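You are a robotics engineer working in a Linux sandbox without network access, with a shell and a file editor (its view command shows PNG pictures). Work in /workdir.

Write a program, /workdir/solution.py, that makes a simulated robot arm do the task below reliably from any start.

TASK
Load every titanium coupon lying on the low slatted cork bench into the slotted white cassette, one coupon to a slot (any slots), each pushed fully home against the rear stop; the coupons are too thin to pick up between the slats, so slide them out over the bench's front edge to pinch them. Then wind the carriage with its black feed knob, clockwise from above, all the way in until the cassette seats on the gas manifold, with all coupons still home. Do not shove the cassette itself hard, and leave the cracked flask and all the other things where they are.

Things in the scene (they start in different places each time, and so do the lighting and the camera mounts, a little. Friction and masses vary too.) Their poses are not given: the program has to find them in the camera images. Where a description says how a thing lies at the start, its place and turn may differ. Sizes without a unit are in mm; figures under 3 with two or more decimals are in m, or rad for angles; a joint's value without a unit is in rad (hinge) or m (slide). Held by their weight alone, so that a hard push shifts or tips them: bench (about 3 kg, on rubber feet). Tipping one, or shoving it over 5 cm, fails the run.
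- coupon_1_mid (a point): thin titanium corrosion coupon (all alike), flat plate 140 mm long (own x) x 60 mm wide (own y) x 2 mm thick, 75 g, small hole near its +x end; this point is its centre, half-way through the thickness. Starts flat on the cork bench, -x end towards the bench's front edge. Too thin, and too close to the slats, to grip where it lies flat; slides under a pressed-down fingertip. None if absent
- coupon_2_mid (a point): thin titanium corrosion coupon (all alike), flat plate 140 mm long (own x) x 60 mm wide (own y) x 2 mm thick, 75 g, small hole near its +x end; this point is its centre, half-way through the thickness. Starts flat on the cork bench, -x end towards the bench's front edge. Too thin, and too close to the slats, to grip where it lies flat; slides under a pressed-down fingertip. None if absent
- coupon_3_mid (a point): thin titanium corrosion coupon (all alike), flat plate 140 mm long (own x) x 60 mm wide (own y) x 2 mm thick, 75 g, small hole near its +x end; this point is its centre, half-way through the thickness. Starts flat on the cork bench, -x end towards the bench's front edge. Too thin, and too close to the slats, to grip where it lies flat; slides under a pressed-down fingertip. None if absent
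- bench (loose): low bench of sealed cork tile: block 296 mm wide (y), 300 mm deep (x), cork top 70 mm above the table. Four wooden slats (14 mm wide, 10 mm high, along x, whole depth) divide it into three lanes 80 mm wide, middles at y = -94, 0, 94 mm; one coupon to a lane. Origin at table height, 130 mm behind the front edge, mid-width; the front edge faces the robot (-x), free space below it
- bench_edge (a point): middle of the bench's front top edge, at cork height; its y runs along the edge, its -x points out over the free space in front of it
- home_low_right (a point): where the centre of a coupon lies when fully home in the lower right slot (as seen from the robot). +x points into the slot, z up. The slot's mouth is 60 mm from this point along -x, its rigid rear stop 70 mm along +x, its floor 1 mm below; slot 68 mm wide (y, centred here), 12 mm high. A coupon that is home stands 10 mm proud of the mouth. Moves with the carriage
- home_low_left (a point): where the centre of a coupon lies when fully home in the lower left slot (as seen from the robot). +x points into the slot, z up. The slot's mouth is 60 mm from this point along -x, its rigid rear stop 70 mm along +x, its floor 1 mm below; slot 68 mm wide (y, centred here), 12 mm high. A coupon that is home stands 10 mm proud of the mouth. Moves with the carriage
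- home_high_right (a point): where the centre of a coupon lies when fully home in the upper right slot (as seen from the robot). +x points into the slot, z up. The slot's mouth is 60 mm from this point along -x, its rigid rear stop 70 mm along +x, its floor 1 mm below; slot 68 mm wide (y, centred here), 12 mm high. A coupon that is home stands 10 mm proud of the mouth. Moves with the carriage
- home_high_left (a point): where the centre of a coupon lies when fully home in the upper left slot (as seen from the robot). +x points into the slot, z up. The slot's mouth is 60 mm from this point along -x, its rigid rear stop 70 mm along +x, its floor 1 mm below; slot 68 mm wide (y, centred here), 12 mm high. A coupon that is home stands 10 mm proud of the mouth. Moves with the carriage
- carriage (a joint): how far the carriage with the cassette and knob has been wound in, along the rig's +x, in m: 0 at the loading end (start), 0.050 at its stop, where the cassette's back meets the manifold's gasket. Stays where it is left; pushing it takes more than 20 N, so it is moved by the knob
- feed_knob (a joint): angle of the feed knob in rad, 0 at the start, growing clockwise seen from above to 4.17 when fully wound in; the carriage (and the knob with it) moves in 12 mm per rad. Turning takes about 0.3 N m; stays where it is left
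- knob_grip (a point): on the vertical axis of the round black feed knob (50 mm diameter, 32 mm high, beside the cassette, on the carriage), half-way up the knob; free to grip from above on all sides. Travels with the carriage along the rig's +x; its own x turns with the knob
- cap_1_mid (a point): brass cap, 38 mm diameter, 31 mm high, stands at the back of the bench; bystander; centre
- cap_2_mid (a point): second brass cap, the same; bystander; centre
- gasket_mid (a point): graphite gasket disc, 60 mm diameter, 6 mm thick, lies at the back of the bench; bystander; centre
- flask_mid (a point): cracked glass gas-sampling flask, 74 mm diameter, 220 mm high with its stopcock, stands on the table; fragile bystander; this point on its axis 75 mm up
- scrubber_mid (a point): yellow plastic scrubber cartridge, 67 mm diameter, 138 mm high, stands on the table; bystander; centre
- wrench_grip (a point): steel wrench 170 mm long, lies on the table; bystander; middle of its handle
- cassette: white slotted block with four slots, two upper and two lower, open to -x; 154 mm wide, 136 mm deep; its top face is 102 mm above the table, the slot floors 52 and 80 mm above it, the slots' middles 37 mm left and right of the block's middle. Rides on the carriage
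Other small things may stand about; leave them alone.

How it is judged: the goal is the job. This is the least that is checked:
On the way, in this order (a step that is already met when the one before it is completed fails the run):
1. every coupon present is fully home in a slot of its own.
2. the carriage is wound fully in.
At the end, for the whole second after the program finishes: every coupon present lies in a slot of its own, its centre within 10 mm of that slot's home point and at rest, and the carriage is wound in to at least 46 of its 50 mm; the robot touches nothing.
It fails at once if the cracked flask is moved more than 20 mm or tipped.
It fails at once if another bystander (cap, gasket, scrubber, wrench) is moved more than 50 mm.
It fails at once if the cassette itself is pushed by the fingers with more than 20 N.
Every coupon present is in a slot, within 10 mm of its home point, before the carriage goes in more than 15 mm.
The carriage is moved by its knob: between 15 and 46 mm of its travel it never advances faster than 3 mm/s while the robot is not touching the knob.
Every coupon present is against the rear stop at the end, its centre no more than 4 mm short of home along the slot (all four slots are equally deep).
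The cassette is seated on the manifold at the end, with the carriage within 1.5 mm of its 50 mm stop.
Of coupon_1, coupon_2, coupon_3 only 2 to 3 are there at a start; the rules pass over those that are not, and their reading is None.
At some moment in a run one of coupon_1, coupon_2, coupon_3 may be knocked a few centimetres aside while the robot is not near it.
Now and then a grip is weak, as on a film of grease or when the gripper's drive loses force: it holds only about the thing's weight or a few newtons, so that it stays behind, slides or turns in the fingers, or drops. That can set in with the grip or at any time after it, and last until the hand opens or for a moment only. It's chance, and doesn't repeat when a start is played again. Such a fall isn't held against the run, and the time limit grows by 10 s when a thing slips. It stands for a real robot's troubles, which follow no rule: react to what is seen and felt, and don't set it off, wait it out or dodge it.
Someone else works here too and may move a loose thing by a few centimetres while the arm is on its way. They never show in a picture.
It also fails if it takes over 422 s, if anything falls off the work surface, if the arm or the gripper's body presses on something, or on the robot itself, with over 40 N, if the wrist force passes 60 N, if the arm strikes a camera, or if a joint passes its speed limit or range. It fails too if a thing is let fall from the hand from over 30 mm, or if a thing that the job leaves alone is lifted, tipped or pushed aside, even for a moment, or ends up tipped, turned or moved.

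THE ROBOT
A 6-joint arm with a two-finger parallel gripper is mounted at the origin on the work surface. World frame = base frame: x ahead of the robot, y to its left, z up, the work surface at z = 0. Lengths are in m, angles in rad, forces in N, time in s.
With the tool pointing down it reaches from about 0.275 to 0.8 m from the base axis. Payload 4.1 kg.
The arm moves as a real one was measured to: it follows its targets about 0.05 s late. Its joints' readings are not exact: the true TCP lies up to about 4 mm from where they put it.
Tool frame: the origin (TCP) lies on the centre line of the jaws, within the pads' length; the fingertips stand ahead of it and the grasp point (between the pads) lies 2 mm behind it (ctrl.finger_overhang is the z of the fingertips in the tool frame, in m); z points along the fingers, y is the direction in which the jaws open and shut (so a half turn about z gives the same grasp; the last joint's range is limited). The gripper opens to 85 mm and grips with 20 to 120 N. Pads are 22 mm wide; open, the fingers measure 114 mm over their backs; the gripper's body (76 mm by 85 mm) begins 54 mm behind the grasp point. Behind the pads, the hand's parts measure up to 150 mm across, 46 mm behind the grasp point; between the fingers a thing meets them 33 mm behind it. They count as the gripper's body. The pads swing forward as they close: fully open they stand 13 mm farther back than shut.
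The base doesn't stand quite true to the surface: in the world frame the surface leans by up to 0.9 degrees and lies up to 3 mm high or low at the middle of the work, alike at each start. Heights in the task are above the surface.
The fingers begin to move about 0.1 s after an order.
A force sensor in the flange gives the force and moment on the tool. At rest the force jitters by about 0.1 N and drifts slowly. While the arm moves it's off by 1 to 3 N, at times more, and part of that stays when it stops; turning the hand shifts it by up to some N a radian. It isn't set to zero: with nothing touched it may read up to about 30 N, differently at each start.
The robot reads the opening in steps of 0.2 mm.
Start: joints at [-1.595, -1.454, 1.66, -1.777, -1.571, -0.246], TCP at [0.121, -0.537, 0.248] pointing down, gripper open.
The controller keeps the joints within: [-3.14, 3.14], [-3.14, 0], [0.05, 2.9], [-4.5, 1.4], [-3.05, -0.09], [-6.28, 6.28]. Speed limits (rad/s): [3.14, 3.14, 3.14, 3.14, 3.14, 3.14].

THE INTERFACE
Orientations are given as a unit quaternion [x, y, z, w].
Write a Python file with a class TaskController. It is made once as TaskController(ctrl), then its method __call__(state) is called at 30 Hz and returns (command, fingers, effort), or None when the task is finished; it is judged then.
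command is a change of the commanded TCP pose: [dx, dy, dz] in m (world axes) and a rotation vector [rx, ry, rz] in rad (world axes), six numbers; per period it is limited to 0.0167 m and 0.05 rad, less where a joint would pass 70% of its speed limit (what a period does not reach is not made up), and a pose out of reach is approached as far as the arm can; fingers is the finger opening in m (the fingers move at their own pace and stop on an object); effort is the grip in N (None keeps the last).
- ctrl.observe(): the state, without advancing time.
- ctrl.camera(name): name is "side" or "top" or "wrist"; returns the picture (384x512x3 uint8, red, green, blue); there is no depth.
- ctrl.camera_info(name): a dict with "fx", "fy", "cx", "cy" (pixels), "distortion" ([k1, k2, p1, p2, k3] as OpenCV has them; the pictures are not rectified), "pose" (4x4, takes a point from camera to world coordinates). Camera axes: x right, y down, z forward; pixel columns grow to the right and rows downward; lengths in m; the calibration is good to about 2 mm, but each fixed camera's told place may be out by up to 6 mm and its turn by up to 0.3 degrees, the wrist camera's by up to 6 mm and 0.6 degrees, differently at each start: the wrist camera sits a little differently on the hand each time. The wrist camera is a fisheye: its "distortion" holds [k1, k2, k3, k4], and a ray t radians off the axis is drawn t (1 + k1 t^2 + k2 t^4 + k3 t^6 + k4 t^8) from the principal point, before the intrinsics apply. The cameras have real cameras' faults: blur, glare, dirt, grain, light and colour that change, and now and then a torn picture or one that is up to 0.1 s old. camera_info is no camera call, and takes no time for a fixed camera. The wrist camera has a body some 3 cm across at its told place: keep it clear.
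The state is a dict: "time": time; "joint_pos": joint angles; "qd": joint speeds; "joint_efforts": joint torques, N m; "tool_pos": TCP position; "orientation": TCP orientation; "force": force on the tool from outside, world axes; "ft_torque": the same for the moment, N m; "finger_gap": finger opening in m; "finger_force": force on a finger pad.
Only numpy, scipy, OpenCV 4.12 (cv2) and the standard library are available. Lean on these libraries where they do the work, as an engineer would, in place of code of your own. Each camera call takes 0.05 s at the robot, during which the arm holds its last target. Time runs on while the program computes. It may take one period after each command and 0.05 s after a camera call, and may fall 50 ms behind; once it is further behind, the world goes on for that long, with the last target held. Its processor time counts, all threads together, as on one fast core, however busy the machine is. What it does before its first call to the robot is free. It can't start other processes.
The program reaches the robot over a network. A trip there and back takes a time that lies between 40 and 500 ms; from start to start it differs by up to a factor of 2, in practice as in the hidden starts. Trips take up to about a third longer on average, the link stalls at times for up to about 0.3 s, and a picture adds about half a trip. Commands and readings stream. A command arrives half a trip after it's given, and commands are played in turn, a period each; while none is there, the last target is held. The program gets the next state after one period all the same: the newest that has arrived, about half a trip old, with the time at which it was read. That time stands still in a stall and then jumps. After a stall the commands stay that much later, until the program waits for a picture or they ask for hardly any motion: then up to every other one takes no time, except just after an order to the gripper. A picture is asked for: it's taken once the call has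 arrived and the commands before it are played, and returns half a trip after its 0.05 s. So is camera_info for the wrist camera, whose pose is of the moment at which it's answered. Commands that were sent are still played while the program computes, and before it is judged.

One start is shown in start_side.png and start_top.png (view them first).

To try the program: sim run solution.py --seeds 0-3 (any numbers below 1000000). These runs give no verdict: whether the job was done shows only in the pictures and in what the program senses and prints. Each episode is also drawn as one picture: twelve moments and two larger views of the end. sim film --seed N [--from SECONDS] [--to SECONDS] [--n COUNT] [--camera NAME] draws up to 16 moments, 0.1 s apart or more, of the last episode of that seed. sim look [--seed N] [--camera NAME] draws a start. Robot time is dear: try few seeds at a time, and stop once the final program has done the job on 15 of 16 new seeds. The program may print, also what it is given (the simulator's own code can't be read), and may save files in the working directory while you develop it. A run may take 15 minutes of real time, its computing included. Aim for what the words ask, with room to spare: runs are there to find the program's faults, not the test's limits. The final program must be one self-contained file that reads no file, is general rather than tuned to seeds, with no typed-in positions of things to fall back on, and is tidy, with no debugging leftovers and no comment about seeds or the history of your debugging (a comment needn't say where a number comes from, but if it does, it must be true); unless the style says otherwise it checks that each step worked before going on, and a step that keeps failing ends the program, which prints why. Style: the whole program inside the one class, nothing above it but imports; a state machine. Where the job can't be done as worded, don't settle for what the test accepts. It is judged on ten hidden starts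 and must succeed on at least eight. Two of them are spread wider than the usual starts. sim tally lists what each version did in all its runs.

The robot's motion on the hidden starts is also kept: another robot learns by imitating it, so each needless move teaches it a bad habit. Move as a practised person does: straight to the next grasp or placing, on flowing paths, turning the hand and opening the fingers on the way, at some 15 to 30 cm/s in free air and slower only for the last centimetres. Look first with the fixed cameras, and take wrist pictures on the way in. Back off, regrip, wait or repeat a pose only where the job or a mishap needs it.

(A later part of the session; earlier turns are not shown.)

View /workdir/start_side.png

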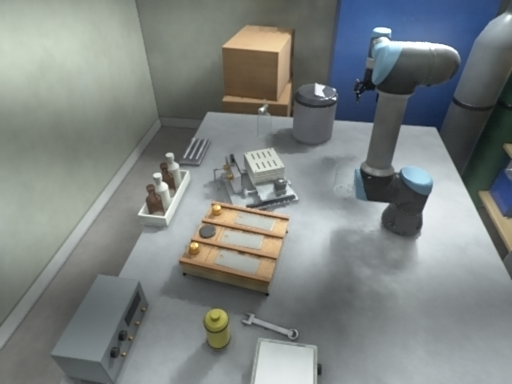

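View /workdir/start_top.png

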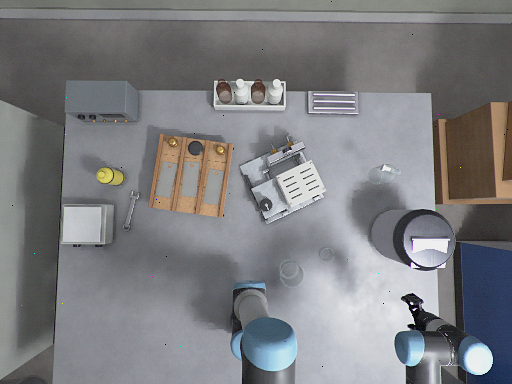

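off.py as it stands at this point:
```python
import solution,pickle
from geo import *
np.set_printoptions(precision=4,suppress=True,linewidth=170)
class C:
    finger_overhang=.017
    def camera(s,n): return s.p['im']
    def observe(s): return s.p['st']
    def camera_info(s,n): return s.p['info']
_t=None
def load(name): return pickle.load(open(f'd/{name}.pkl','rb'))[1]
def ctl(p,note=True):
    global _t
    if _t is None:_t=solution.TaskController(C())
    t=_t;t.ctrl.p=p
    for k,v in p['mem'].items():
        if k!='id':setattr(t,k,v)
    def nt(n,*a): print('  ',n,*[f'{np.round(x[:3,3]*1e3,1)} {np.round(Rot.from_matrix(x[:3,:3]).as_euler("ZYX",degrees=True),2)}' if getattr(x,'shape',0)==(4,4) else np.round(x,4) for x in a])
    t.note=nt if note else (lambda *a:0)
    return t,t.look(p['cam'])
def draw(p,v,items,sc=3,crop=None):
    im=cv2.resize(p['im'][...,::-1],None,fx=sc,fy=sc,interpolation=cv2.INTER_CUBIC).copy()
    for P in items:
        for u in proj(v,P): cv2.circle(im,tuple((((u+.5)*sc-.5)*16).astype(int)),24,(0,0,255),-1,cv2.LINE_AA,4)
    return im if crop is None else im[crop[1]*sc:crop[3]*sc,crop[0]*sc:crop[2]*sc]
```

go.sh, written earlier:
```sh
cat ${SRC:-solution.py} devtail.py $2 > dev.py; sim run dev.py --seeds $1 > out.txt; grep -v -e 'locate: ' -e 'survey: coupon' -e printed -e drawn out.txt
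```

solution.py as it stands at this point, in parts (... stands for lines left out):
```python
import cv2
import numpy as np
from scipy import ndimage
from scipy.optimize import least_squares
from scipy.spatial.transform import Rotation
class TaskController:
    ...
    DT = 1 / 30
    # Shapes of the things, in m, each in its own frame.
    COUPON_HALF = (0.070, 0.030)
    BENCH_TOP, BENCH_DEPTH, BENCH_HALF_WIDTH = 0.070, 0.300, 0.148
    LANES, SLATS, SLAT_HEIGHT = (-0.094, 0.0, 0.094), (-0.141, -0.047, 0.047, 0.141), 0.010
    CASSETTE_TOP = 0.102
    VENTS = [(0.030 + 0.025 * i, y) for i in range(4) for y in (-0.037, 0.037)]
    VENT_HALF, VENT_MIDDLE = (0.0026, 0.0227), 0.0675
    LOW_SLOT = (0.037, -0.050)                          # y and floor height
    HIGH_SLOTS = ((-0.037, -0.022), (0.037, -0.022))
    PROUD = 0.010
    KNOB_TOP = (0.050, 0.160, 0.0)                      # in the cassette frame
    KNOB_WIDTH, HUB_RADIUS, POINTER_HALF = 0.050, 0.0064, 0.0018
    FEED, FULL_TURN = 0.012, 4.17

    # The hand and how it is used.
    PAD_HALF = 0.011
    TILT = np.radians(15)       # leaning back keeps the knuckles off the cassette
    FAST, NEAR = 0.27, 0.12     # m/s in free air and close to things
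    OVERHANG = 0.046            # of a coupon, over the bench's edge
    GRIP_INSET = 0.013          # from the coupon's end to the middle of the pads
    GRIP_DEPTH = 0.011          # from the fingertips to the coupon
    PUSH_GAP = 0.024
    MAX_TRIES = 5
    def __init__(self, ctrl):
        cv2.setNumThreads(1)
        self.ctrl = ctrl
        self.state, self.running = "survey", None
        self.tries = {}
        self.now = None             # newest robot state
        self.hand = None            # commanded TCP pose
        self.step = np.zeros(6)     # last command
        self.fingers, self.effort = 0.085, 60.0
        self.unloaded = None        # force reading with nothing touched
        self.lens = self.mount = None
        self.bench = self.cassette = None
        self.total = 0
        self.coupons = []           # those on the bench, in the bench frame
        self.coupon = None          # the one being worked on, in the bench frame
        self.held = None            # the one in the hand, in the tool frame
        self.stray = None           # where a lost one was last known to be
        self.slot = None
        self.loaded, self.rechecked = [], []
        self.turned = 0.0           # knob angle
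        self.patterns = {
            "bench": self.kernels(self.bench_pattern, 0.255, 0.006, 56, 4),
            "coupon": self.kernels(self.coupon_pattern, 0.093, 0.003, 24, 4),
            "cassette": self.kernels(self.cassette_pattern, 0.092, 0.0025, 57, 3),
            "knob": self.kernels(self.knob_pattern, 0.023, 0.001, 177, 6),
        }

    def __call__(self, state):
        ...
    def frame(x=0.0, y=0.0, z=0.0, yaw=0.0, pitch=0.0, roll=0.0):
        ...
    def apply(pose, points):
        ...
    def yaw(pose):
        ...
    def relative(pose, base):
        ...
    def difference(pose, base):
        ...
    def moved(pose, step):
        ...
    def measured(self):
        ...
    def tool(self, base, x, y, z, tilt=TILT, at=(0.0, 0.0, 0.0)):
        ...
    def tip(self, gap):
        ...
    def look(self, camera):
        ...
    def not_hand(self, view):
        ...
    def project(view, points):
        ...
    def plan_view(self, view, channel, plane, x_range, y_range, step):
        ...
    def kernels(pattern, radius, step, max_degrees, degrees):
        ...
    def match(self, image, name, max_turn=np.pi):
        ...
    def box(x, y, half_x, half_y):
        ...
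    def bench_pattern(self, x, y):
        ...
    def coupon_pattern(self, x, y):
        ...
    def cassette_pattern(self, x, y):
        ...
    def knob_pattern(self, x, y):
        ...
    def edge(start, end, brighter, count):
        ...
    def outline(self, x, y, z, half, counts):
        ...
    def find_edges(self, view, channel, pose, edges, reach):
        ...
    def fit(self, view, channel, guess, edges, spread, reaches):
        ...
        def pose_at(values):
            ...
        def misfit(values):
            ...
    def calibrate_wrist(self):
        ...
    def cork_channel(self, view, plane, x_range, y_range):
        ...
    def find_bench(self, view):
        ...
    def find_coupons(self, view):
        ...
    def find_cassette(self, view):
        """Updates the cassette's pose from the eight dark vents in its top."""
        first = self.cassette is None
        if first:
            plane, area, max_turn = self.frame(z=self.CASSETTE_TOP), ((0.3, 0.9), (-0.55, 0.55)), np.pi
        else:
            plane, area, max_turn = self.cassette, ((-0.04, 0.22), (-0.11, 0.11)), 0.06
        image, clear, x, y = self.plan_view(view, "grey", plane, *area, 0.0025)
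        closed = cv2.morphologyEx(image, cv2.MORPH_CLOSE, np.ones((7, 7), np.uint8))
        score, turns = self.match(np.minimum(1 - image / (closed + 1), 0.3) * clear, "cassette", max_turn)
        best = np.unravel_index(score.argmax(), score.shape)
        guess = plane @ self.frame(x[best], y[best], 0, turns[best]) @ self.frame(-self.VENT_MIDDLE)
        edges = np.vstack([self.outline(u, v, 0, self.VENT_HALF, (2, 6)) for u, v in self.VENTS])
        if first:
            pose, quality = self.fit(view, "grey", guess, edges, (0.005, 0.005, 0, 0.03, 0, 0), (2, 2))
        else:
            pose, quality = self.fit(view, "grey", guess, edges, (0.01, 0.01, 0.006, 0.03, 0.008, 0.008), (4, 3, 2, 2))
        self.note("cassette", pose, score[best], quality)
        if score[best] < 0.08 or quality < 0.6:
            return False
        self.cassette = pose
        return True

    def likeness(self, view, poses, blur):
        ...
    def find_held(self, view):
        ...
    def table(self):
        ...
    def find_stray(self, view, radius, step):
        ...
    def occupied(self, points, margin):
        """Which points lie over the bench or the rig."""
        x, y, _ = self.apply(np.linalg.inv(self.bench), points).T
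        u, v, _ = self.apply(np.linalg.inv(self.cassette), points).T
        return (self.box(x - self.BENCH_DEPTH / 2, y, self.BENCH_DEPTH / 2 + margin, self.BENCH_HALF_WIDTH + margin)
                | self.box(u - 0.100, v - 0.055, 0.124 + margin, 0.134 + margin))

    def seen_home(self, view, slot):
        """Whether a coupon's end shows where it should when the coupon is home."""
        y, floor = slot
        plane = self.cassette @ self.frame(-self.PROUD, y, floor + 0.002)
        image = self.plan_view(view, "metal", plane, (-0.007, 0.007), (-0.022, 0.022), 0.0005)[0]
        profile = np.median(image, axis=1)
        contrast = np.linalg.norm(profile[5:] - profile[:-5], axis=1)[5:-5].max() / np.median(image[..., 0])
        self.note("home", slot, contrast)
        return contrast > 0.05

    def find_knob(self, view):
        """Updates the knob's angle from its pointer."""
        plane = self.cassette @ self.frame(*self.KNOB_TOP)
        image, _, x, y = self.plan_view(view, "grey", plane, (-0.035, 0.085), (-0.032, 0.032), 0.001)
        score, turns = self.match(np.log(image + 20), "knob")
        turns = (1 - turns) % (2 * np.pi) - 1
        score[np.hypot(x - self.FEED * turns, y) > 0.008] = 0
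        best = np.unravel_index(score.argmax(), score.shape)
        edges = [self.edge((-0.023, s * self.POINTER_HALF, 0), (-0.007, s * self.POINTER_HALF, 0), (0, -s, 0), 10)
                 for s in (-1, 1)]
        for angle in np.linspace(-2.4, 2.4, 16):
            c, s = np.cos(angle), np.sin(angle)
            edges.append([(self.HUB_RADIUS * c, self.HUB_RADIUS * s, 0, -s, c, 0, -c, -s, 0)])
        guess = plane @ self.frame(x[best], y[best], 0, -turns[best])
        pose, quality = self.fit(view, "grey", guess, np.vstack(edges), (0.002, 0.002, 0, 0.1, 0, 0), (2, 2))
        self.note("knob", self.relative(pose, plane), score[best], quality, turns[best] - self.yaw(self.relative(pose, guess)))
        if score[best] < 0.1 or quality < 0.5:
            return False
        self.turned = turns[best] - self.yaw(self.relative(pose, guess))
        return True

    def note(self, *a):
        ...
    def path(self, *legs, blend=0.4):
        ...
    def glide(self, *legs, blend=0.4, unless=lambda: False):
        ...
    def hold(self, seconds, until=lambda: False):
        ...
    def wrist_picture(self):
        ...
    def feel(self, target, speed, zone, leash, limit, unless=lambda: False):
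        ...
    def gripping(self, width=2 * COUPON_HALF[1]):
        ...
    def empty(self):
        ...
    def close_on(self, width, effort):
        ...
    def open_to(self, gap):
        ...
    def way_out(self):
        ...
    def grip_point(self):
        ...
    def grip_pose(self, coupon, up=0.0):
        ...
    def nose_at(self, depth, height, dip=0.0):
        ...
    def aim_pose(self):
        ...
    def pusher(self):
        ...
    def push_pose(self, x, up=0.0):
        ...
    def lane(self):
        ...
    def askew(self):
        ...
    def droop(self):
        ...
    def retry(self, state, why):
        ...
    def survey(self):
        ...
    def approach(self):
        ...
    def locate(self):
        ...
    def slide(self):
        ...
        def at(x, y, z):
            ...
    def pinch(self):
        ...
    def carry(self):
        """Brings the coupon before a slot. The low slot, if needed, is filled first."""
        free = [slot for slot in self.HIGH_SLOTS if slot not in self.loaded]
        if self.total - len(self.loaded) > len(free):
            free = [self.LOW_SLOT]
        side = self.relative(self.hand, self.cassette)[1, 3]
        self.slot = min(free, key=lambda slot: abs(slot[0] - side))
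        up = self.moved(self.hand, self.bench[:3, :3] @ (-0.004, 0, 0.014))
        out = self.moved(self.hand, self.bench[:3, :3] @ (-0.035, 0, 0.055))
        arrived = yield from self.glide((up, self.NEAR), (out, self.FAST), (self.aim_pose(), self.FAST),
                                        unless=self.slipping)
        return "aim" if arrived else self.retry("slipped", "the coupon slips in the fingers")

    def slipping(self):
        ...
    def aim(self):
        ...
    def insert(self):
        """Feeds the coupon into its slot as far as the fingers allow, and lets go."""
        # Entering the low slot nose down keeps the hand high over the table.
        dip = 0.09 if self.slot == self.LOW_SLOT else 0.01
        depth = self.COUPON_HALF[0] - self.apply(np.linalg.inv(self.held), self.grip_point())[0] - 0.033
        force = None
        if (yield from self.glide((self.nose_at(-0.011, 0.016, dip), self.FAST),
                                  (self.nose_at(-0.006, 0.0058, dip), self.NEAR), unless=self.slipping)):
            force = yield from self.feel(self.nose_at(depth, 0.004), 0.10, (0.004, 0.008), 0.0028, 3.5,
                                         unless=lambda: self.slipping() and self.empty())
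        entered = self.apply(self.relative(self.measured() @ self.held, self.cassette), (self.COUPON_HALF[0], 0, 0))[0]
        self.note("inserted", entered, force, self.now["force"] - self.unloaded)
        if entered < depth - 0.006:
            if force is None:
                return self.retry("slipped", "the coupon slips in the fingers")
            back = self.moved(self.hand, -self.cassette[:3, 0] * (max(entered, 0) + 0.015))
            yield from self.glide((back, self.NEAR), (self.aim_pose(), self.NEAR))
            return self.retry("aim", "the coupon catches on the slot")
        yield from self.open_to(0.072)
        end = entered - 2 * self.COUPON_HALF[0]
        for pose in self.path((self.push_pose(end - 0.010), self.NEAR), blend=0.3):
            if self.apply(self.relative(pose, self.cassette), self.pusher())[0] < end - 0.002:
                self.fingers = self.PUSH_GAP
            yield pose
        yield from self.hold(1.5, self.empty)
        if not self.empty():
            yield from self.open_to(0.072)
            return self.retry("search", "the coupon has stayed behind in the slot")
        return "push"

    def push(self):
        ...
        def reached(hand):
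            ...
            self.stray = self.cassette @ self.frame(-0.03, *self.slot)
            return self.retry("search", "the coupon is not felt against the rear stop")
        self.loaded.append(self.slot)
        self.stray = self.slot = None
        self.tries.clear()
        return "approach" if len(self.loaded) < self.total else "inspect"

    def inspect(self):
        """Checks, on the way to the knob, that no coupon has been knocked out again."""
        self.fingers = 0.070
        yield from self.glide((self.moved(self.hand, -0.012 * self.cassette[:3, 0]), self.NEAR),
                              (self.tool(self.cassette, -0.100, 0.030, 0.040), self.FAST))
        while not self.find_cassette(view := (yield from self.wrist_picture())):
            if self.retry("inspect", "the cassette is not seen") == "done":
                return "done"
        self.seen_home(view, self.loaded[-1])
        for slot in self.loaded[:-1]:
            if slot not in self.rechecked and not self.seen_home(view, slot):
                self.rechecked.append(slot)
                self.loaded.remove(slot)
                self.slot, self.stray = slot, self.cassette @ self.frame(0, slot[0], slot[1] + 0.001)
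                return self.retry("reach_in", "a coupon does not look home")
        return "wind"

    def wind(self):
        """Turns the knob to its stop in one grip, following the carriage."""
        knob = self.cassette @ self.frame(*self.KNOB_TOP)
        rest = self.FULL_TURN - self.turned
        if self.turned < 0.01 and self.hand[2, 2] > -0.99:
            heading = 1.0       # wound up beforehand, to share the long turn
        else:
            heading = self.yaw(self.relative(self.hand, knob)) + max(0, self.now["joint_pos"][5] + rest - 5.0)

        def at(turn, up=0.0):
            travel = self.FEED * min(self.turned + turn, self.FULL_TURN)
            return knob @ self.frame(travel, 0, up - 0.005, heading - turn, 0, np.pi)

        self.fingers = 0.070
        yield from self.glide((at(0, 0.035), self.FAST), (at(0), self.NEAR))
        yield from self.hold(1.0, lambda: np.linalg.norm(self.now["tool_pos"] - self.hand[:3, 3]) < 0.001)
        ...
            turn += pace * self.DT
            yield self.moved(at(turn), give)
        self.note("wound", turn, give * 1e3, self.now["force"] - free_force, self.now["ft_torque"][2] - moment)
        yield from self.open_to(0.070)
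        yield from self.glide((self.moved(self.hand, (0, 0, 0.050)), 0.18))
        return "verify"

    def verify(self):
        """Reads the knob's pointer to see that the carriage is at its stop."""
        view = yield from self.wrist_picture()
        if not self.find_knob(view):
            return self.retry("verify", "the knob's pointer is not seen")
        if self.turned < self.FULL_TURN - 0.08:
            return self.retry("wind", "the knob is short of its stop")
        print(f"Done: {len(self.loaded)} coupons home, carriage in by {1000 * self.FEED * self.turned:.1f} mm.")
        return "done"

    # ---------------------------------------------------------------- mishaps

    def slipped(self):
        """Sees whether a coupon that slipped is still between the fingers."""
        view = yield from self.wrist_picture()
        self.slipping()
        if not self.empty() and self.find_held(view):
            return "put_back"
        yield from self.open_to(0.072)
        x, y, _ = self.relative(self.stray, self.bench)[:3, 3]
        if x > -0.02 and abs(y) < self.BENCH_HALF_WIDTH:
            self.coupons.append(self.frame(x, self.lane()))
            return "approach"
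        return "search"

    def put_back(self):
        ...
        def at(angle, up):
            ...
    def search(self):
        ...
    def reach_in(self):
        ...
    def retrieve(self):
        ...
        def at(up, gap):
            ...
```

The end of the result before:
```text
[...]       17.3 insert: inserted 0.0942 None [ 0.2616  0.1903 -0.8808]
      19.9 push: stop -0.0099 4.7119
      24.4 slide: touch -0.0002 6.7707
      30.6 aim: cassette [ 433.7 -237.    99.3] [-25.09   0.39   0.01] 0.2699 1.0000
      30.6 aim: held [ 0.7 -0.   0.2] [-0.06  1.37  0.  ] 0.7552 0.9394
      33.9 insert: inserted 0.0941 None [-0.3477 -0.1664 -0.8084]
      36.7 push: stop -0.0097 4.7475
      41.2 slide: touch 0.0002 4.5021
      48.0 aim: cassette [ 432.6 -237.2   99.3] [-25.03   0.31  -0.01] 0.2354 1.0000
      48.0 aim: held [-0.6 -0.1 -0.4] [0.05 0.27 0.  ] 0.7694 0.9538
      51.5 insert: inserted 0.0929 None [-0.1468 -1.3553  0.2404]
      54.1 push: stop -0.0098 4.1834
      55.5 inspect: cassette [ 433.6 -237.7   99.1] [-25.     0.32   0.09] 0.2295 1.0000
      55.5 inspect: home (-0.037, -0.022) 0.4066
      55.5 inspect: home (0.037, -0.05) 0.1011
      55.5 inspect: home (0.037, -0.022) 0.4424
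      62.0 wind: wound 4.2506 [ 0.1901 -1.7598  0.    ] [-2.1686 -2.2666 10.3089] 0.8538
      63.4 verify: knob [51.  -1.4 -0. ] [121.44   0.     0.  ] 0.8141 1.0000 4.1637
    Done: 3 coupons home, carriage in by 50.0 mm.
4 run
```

```bash
cd /workdir; grep drawn out.txt; cp $(grep "seed 61 drawn" out.txt | awk '{print $NF}') z2.png; cat > clr.py <<'E'
import sys,pickle,numpy as np
from scipy.spatial.transform import Rotation as Rot
def box(a,b,c,n=5): return np.stack(np.meshgrid(*[np.linspace(*r,n) for r in(a,b,c)]),-1).reshape(-1,3)
def hand(g):
    tip=.017-.057*(.995-np.sqrt(1-(g/.114-.103)**2));P=[box((-.038,.038),(-.043,.043),(-.16,-.056))]
    for s in(-1,1):P+=[box((-.011,.011),(s*g/2,s*(g/2+.014)),(tip-.04,tip)),box((-.018,.018),(s*g/2,s*(.063+g*.14)),(-.08,-.045))]
    return np.vstack(P+[box((.056,.086),(-.015,.02),(-.142,-.112),2)])
O=dict(big=(.213,-.17,.05,.112),small=(.277,-.318,.028,.055),bin=(.35,-.62,.115,.26))
for n in sys.argv[1:]:
    log,pics=pickle.load(open(f'd/{n}.pkl','rb'));r={k:(9,0,'') for k in O};rm=9
    for l in log[::2]:
        P=Rot.from_quat(l['orientation']).apply(hand(max(l['finger_gap'],0)))+l['tool_pos']
        for k,(x,y,R,h) in O.items():
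            d=np.hypot(np.maximum(np.hypot(P[:,0]-x,P[:,1]-y)-R,0),np.maximum(P[:,2]-h,0)).min();r[k]=min(r[k],(round(d*1e3),round(l['time'],1),l['state']) if d*1e3<r[k][0] or r[k][0]==9 else r[k]) if r[k][0]!=9 else (round(d*1e3),round(l['time'],1),l['state'])
    q=np.array([l['joint_pos'] for l in log]);print(n,{k:(int(v[0]),float(v[1]),v[2]) for k,v in r.items()},'q3max',q[:,2].max().round(2),'q6',q[:,5].min().round(1),q[:,5].max().round(1))
E
python3 clr.py 083658_8235 083658_34168 083658_21956 083658_8984 083356_705
```

View /workdir/z2.png

```text
seed 3 drawn, picture: /workdir/pics/film_14_3.png
seed 16 drawn, picture: /workdir/pics/film_14_16.png
seed 58 drawn, picture: /workdir/pics/film_14_58.png
seed 61 drawn, picture: /workdir/pics/film_14_61.png
083658_8235 {'big': (6, 14.7, 'insert'), 'small': (35, 50.5, 'insert'), 'bin': (67, 0.0, 'survey')} q3max 2.61 q6 -1.0 3.2
083658_34168 {'big': (20, 15.2, 'insert'), 'small': (52, 33.9, 'insert'), 'bin': (67, 0.0, 'survey')} q3max 2.57 q6 -1.6 2.7
083658_21956 {'big': (42, 31.3, 'insert'), 'small': (18, 31.3, 'insert'), 'bin': (67, 0.0, 'survey')} q3max 2.55 q6 -1.2 3.1
083658_8984 {'big': (102, 14.7, 'carry'), 'small': (100, 16.7, 'insert'), 'bin': (67, 0.0, 'survey')} q3max 2.52 q6 -1.4 2.9
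083356_705 {'big': (20, 17.3, 'insert'), 'small': (26, 39.3, 'insert'), 'bin': (67, 0.0, 'survey')} q3max 2.52 q6 -1.5 2.8
```

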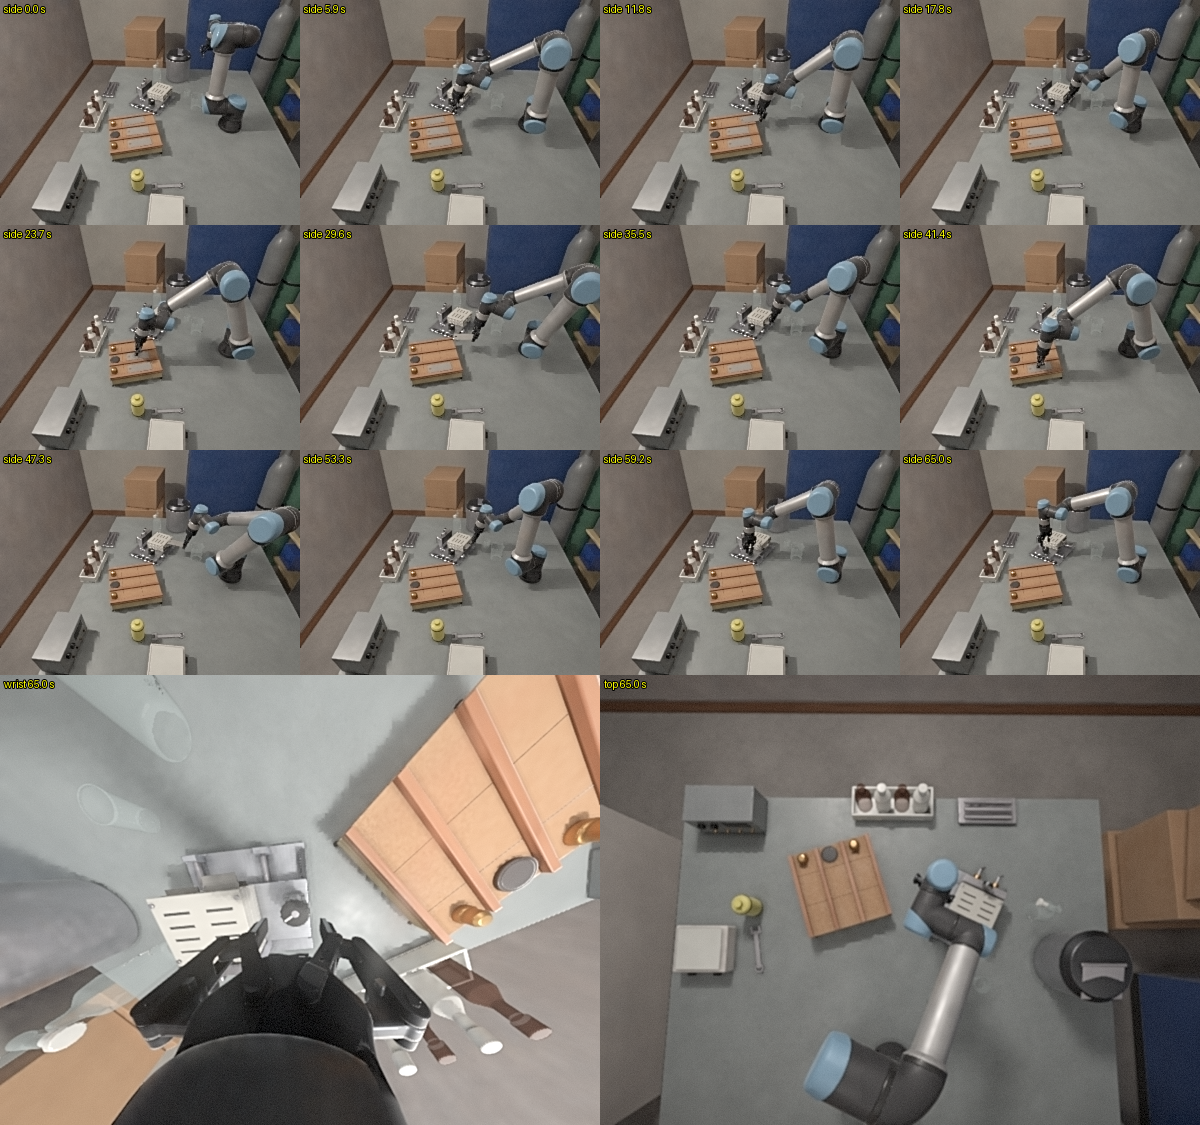

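```bash
cd /workdir; cat > x_short.py <<'E'

_B2=TaskController
class TaskController(_B2):
    def push(s):
        short=SH[len(s.loaded)]
        if short==0:
            return (yield from super().push())
        yield from s.glide((s.push_pose(-s.PROUD-short),0.08))
        s.loaded.append(s.slot); s.stray=s.slot=None
        return "approach" if len(s.loaded) < s.total else "inspect"
    def seen_home(s,v,slot):
        super().seen_home(v,slot); return True
E
(cat x_short.py; echo "SH=[0.007,0.02,0]") > x1.py; (cat x_short.py; echo "SH=[0.025,0.006,0]") > x2.py; sh go.sh 8 x1.py | grep -e id -e home -e ran -e peaks -e ' s: '; sh go.sh 10 x2.py | grep -e id -e home -e ran -e peaks -e ' s: '
cat > t4.py <<'E'
from off import *
import sys
rows=[]
for n in sys.argv[1:]:
    r=[]
    for tag,dx in(('inspect',0),('verify',.05)):
        p=[p for p in load(n) if p['tag'].startswith(tag)][-1];t,v=ctl(p,False)
        if not dx:t.find_cassette(v)
        for fl in(-.020,-.048):
            a=np.dstack([cv2.flip(t.plan_view(dict(v,c=p['im'][...,c].copy()),'c',t.cassette@t.frame(dx,0,fl),(-.06,.012),(-.085,.085),.0004)[0],-1) for c in(2,1,0)])
            a=cv2.normalize(a,None,0,255,cv2.NORM_MINMAX);a[55,::12]=(0,0,255);r.append(a)
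    rows.append(np.hstack(r))
cv2.imwrite('z1.png',np.vstack(rows))
E
python3 t4.py $(ls -t d | head -2 | sed s/.pkl//) 083658_8235 083658_34168 083658_21956 083658_8984 083356_705
```

View /workdir/z1.png

```text
seed 8: ran (62.64 s, 1.23 s of it while the program computed)
  peaks (forces smoothed over 0.04 s; joint_speed as a share of its limit): {'wrist_N': 15.06, 'joint_speed': 0.41}; upsets: ['coupon_3 knocked at 20.6 s']
    id 083947_14803
      6.7 slide: touch -0.0025 5.3633
      23.6 slide: touch 0.0004 4.1709
      38.9 slide: touch -0.0002 5.6500
      53.2 inspect: home (0.037, -0.022) 0.0942
      53.2 inspect: home (0.037, -0.05) 0.0350
      53.2 inspect: home (-0.037, -0.022) 0.0649
    Done: 3 coupons home, carriage in by 50.0 mm.
seed 10: ran (69.54 s, 1.69 s of it while the program computed)
  peaks (forces smoothed over 0.04 s; joint_speed as a share of its limit): {'wrist_N': 17.59, 'joint_speed': 0.41}; upsets: ['coupon_2 knocked at 17.9 s']
    id 084113_50312
      8.2 slide: touch -0.0025 4.7072
      26.2 slide: touch 0.0006 7.4403
      43.6 slide: touch -0.0003 7.8331
      59.7 inspect: home (0.037, -0.022) 0.0971
      59.7 inspect: home (0.037, -0.05) 0.0324
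      59.7 inspect: home (-0.037, -0.022) 0.0625
    Done: 3 coupons home, carriage in by 49.7 mm.
```

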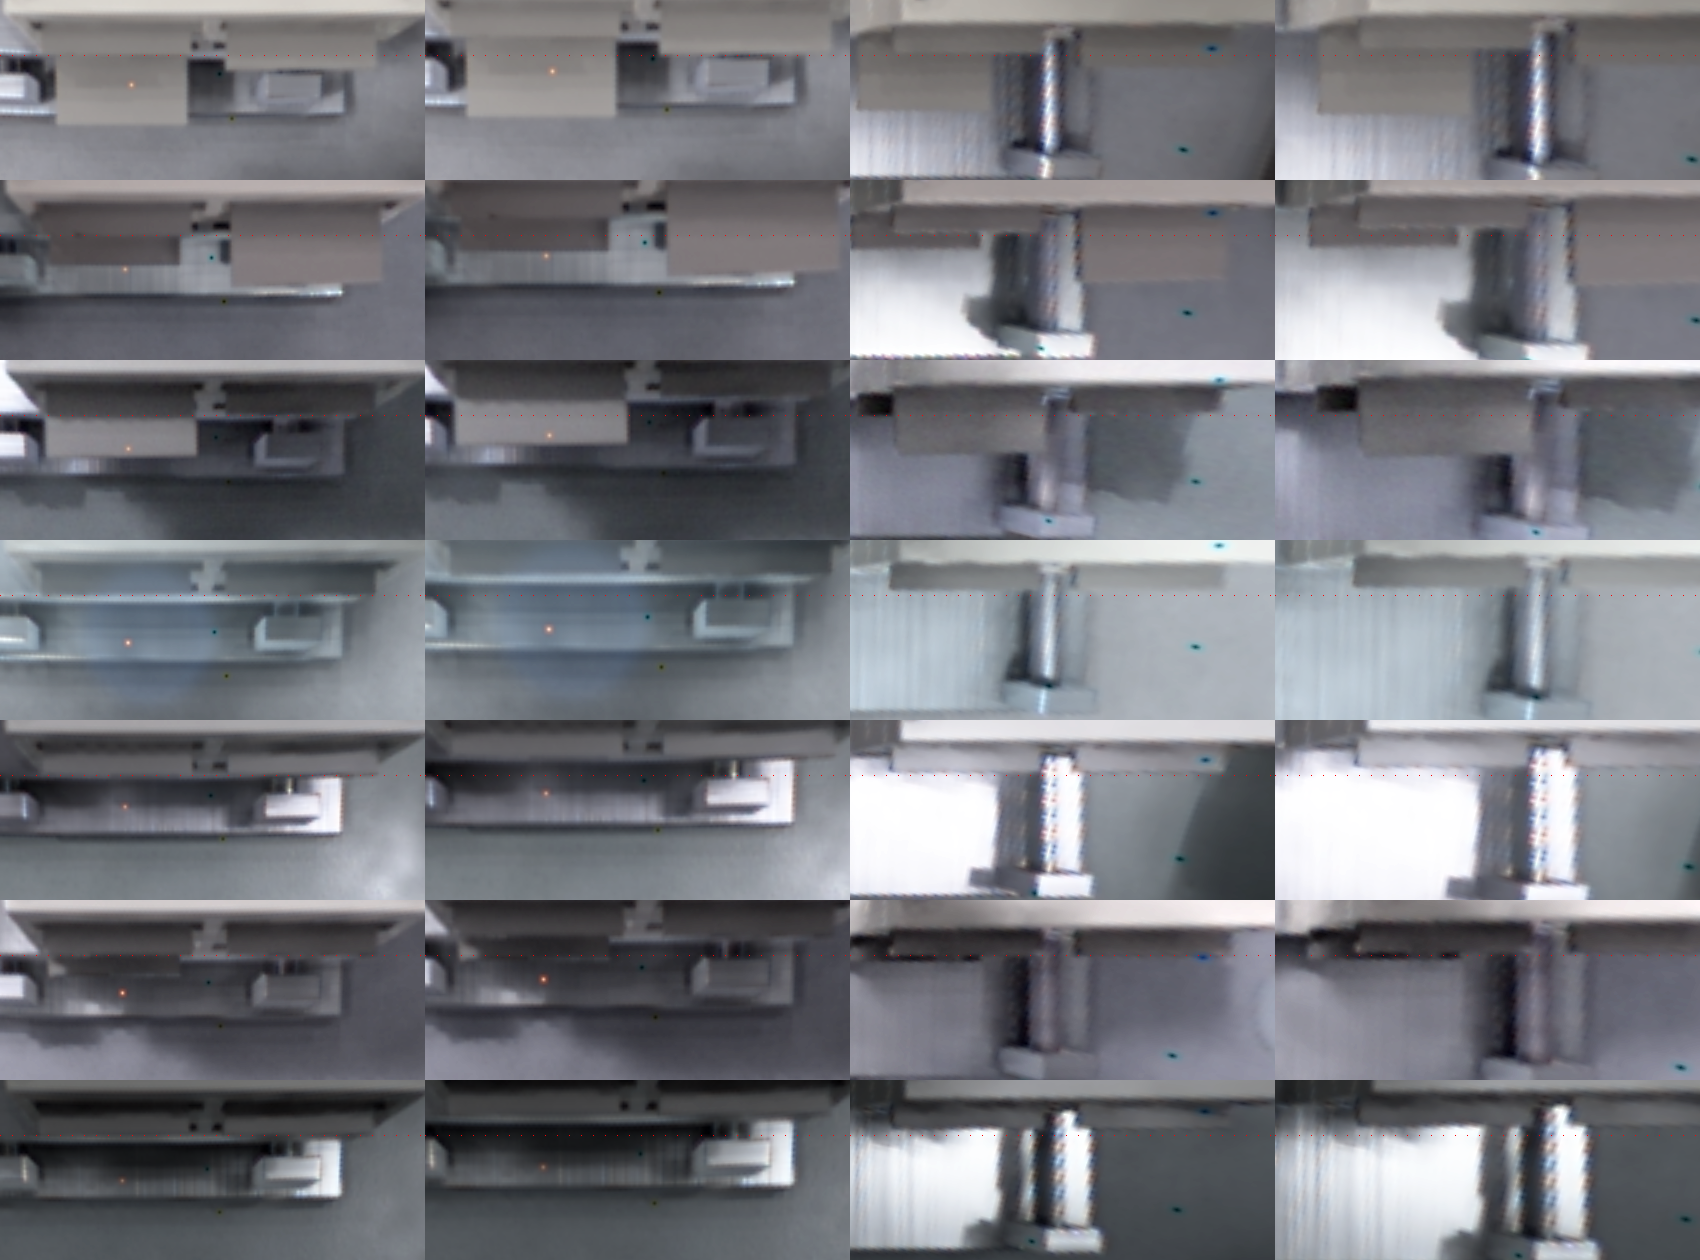

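```bash
cd /workdir; cat > t4.py <<'E'
from off import *
import sys
rows=[]
for n in sys.argv[1:]:
    r=[]
    for tag,dx in(('inspect',0),('verify',.05)):
        p=[p for p in load(n) if p['tag'].startswith(tag)][-1];t,v=ctl(p,False)
        t.find_cassette(v)
        a=np.dstack([cv2.flip(t.plan_view(dict(v,c=p['im'][...,c].astype('f4')),'c',t.cassette@t.frame(0,0,-.02),(-.06,.012),(-.085,.095),.0004)[0],-1) for c in(2,1,0)])
        w=(a[...,2]-a[...,0])/(a[...,2]+a[...,0]+10);w=np.dstack([np.clip(90+(w-np.median(w))*2000,0,255)]*3)
        a=cv2.normalize(a,None,0,255,cv2.NORM_MINMAX);a[55,::12]=(0,0,255);w[55,::12]=(0,0,255);r+=[a,w]
    rows.append(np.hstack(r))
cv2.imwrite('z1.png',np.vstack(rows).astype('u1'))
E
python3 t4.py $(ls -t d | head -2 | sed s/.pkl//) 083658_8235 083658_34168 083658_21956 083658_8984 083356_705
```

View /workdir/z1.png

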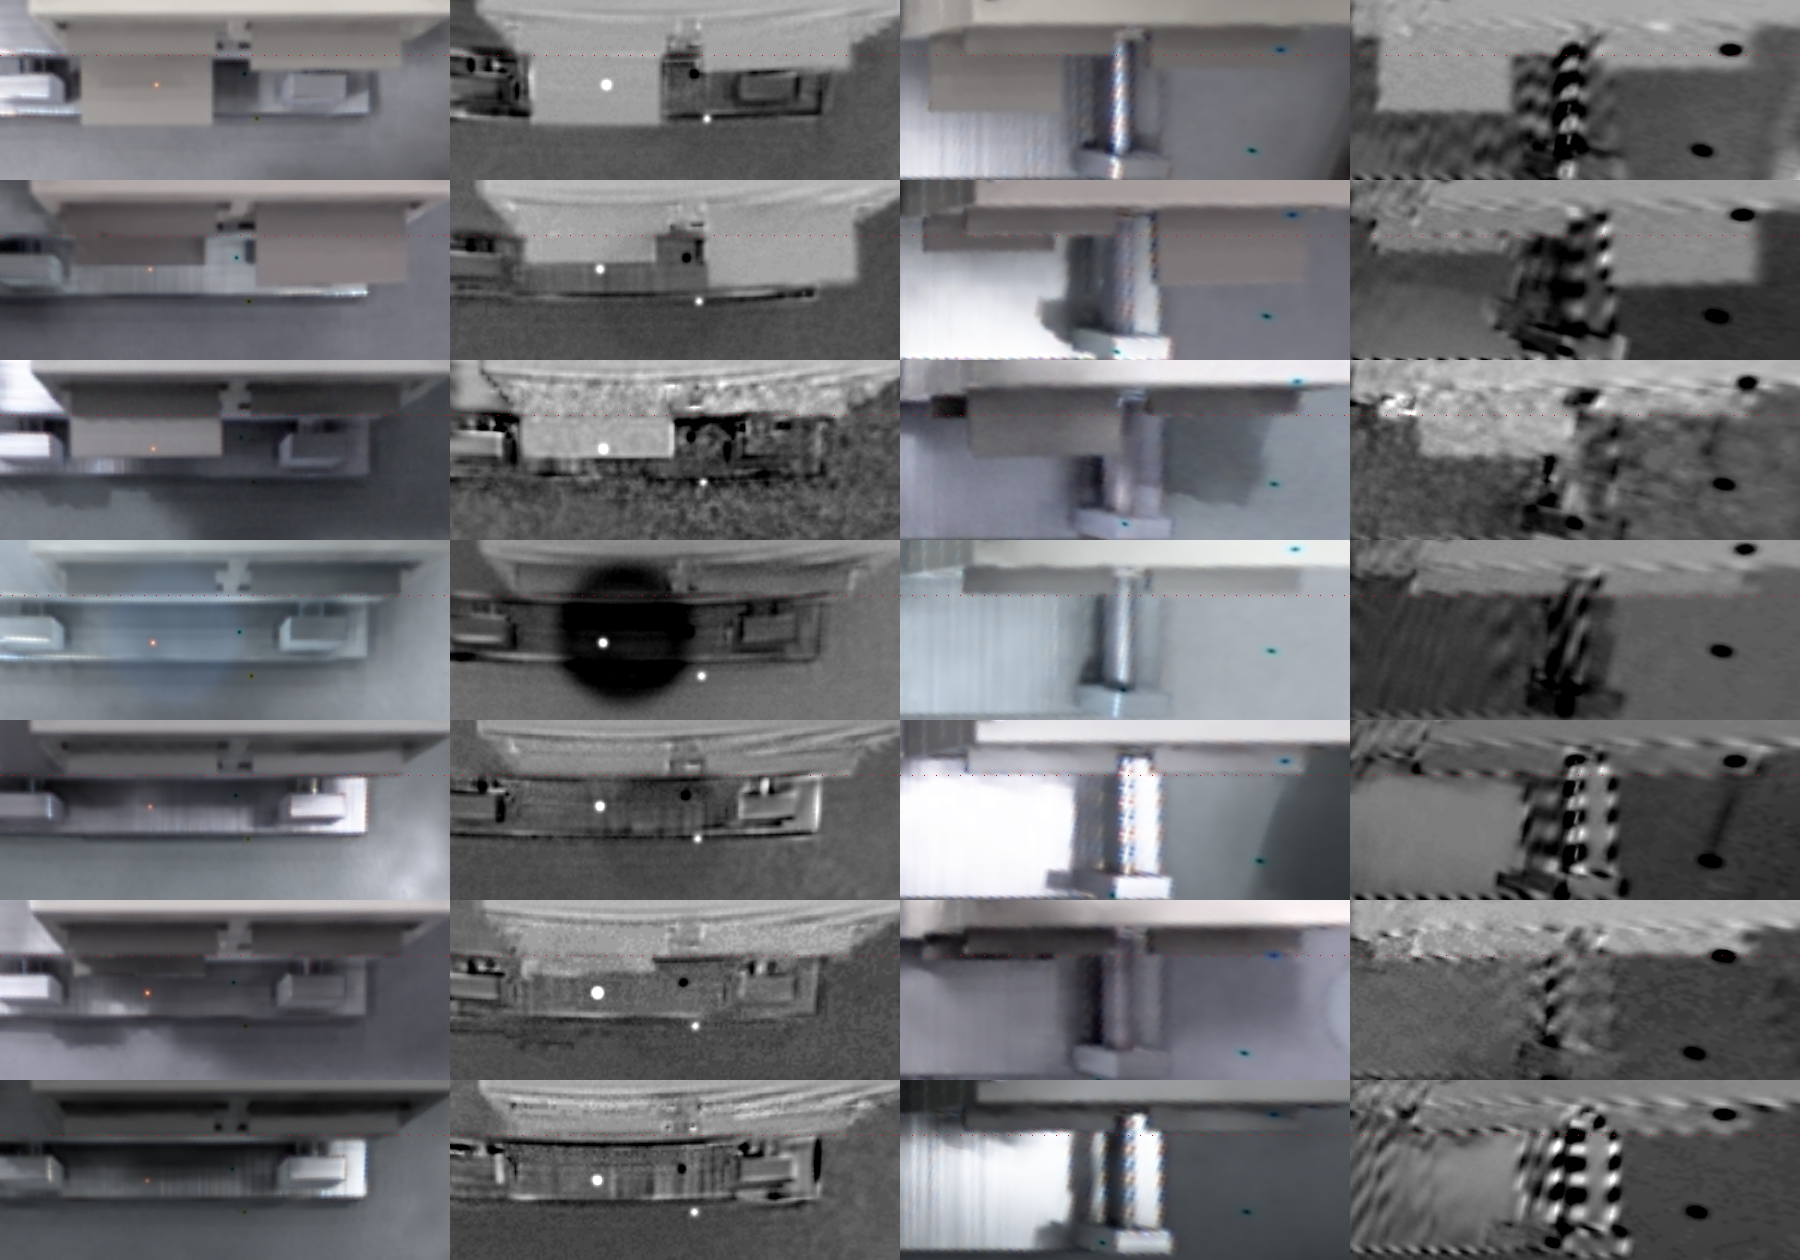

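```bash
cd /workdir; python3 - <<'E'
s=open('solution.py').read()
def R(a,b):
    global s
    assert s.count(a)==1,(s.count(a),a)
    s=s.replace(a,b)
def S(a,b,new):
    global s
    i=s.index(a);j=s.index(b,i);s=s[:i]+new+s[j:]
S("    def seen_home(","    def find_knob(",'''    def seen_home(self, view, slot):
        """Whether a coupon's end shows where it should when the coupon is home. Titanium is
        a little warmer in colour than the rig and the table, in shadow as in light."""
        y, floor = slot
        plane, area = self.cassette @ self.frame(0, y, floor + 0.002), ((-0.070, -0.001), (-0.024, 0.024), 0.0005)
        metal, clear, x, _ = self.plan_view(view, "metal", plane, *area)
        warmth = metal[..., 1] / (4 * metal[..., 0] + 10)
        warmth[metal[..., 0] > 245] = np.percentile(warmth, 10)
        warmth = cv2.blur(warmth, (3, 6))
        steps = np.median((warmth[8:] - warmth[:-8]) * clear[8:] * clear[:-8], axis=1)
        proud = -x[4:-4, 0]
        at_home = steps[np.abs(proud - self.PROUD) < 0.003].max()
        beyond = steps[proud > self.PROUD + 0.005].max()
        self.note("home", slot, proud[steps.argmax()], at_home, beyond)
        return at_home > max(0.006, 1.1 * beyond)

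''')
R('''    LOW_SLOT = (0.037, -0.050)                          # y and floor height
    HIGH_SLOTS = ((-0.037, -0.022), (0.037, -0.022))
''','''    LOW_SLOT = (0.037, -0.050)                          # y and floor height
    HIGH_SLOTS = ((-0.037, -0.022), (0.037, -0.022))    # in the order of loading
''')
S("        free = [slot for","        up = self.moved(self.hand, self.bench",'''        free = [slot for slot in self.HIGH_SLOTS if slot not in self.loaded]
        self.slot = self.LOW_SLOT if self.total - len(self.loaded) > len(free) else free[0]
''')
R("self.nose_at(depth, 0.004)","self.nose_at(depth, 0.0052)")
R("dip = 0.09 if","dip = 0.10 if")
R("self.loaded, self.rechecked = [], []","self.loaded = []            # slots, the one last pushed at the end\n        self.pushed_again = []")
S("    def inspect(","    def wind(",'''    def inspect(self):
        """Checks, on the way to the knob, that no coupon has been knocked out again."""
        self.fingers = 0.070
        yield from self.glide((self.moved(self.hand, -0.012 * self.cassette[:3, 0]), self.NEAR),
                              (self.tool(self.cassette, -0.052, self.HIGH_SLOTS[1][0], 0.042), self.FAST))
        while not self.find_cassette(view := (yield from self.wrist_picture())):
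            if self.retry("inspect", "the cassette is not seen") == "done":
                return "done"
        self.seen_home(view, self.loaded[-1])
        if self.pick_loose(view, self.loaded[:-1]):
            return self.retry("reach_in", "a coupon does not look home")
        return "finish" if self.wound() else "wind"

    def pick_loose(self, view, slots):
        """Takes up the first slot whose coupon does not look home. One that has been
        pushed a second time is known to be home by touch."""
        for slot in slots:
            if slot not in self.pushed_again and not self.seen_home(view, slot):
                self.pushed_again.append(slot)
                self.loaded.remove(slot)
                self.slot, self.stray = slot, self.cassette @ self.frame(0.005, slot[0], slot[1] + 0.001)
                return True
        return False

    def wound(self):
        return self.turned > self.FULL_TURN - 0.08

''')
R("travel = self.FEED * min(self.turned + turn, self.FULL_TURN)\n            return knob @ self.frame(travel, 0,","return knob @ self.frame(self.FEED * min(turn, rest), 0,")
R('''        """Updates the knob's angle from its pointer."""
        plane = self.cassette @ self.frame(*self.KNOB_TOP)
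''','''        """Updates the knob's angle from its pointer, and moves the cassette's pose to match."""
        unwound = self.cassette @ self.frame(-self.FEED * self.turned)
        plane = unwound @ self.frame(*self.KNOB_TOP)
''')
R('''        self.turned = turns[best] - self.yaw(self.relative(pose, guess))
''','''        self.turned = turns[best] - self.yaw(self.relative(pose, guess))
        self.cassette = unwound @ self.frame(self.FEED * self.turned)
''')
S("    def verify(","    # ---------------------------------------------------------------- mishaps",'''    def verify(self):
        """Sees that the knob's pointer is at the stop and the coupons are still home."""
        view = yield from self.wrist_picture()
        if not self.find_knob(view):
            return self.retry("verify", "the knob's pointer is not seen")
        if not self.wound():
            return self.retry("wind", "the knob is short of its stop")
        if self.find_cassette(view) and not self.pick_loose(view, self.loaded[::-1]):
            return "finish"
        # Turn the wrist back the way it came, not the shorter way round.
        unwind = (self.now["joint_pos"][5] - 1.0) % (2 * np.pi) if self.now["joint_pos"][5] > 1.0 else 0.0
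        for _ in range(2):
            yield from self.glide((self.moved(self.hand, (0, 0, 0, 0, 0, unwind / 2)), self.FAST))
        return "inspect" if self.slot is None else self.retry("reach_in", "a coupon does not look home")

    def finish(self):
        yield self.hand
        print(f"Done: {len(self.loaded)} coupons home, carriage in by {1000 * self.FEED * self.turned:.1f} mm.")
        return "done"

''')
R("(-0.04, 0.22), (-0.11, 0.11)","(-0.04, 0.18), (-0.11, 0.11)")
open('solution.py','w').write(s)
E
cat > t5.py <<'E'
from off import *
import sys
for n in sys.argv[1:]:
    print(n)
    for p in load(n):
        if p['tag'].split()[0] in('inspect','verify'):
            t,v=ctl(p,False)
            if p['tag'][0]=='v':
                if 'pushed_again' not in p['mem']:t.turned=0
                t.find_knob(v)
            t.find_cassette(v);t.note=lambda n,s,a,b,c:print(f'{s[0]*1e3:.0f},{s[1]*1e3:.0f}: {a*1e3:.1f} {b:.3f} {c:.3f}',end=' ')
            print('  ',p['tag'],end=' ')
            for sl in t.loaded: print('ok |' if t.seen_home(v,sl) else 'OUT |',end=' ')
            print()
E
python3 t5.py $(ls -t d | head -2 | sed s/.pkl//) 083658_8235 083658_34168 083658_21956 083658_8984 083356_705
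```

```text
084113_50312
   inspect 59.7 37,-50: 35.0 0.001 0.029 OUT | -37,-22: 16.0 0.015 0.038 OUT | 37,-22: 38.0 0.002 0.031 OUT | 
   verify 68.0 37,-50: 34.0 0.001 0.033 OUT | -37,-22: 15.0 0.017 0.029 OUT | 37,-22: 32.5 0.003 0.030 OUT | 
083947_14803
   inspect 53.2 37,-50: 15.0 0.015 0.028 OUT | -37,-22: 30.0 -0.001 0.030 OUT | 37,-22: 21.0 0.002 0.030 OUT | 
   verify 61.1 37,-50: 16.0 0.010 0.023 OUT | -37,-22: 29.5 0.000 0.033 OUT | 37,-22: 16.5 0.009 0.022 OUT | 
083658_8235
   inspect 55.5 37,-50: 22.0 0.000 0.060 OUT | 37,-22: 27.0 0.006 0.053 OUT | -37,-22: 11.0 0.047 0.010 ok | 
   verify 63.4 37,-50: 27.0 0.006 0.033 OUT | 37,-22: 27.0 0.001 0.038 OUT | -37,-22: 11.0 0.030 0.010 ok | 
083658_34168
   inspect 40.5 37,-22: 13.5 0.028 0.018 ok | -37,-22: 11.5 0.022 0.005 ok | 
   verify 48.3 37,-22: 9.5 0.027 0.002 ok | -37,-22: 9.5 0.014 0.001 ok | 
083658_21956
   inspect 38.1 37,-22: 9.5 0.035 0.014 ok | -37,-22: 9.5 0.017 0.014 ok | 
   verify 46.0 37,-22: 14.5 0.011 0.020 OUT | -37,-22: 10.0 0.012 0.001 ok | 
083658_8984
   inspect 63.5 37,-50: 31.0 0.022 0.035 OUT | 37,-22: 35.0 0.009 0.032 OUT | -37,-22: 10.0 0.034 0.010 ok | 
   verify 71.8 37,-50: 10.0 0.028 0.012 ok | 37,-22: 11.0 0.028 0.010 ok | -37,-22: 9.5 0.041 0.001 ok | 
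083356_705
   inspect 47.6 37,-22: 12.0 0.049 0.025 ok | -37,-22: 9.5 0.018 0.016 ok | 
   verify 53.4 37,-22: 12.5 0.041 0.014 ok | -37,-22: 12.5 0.038 0.014 ok | 
   verify 58.1 37,-22: 8.0 0.023 0.018 ok | -37,-22: 9.0 0.023 0.002 ok | 
   verify 63.7 37,-22: 17.5 0.009 0.020 OUT | -37,-22: 9.0 0.018 0.002 ok |
```

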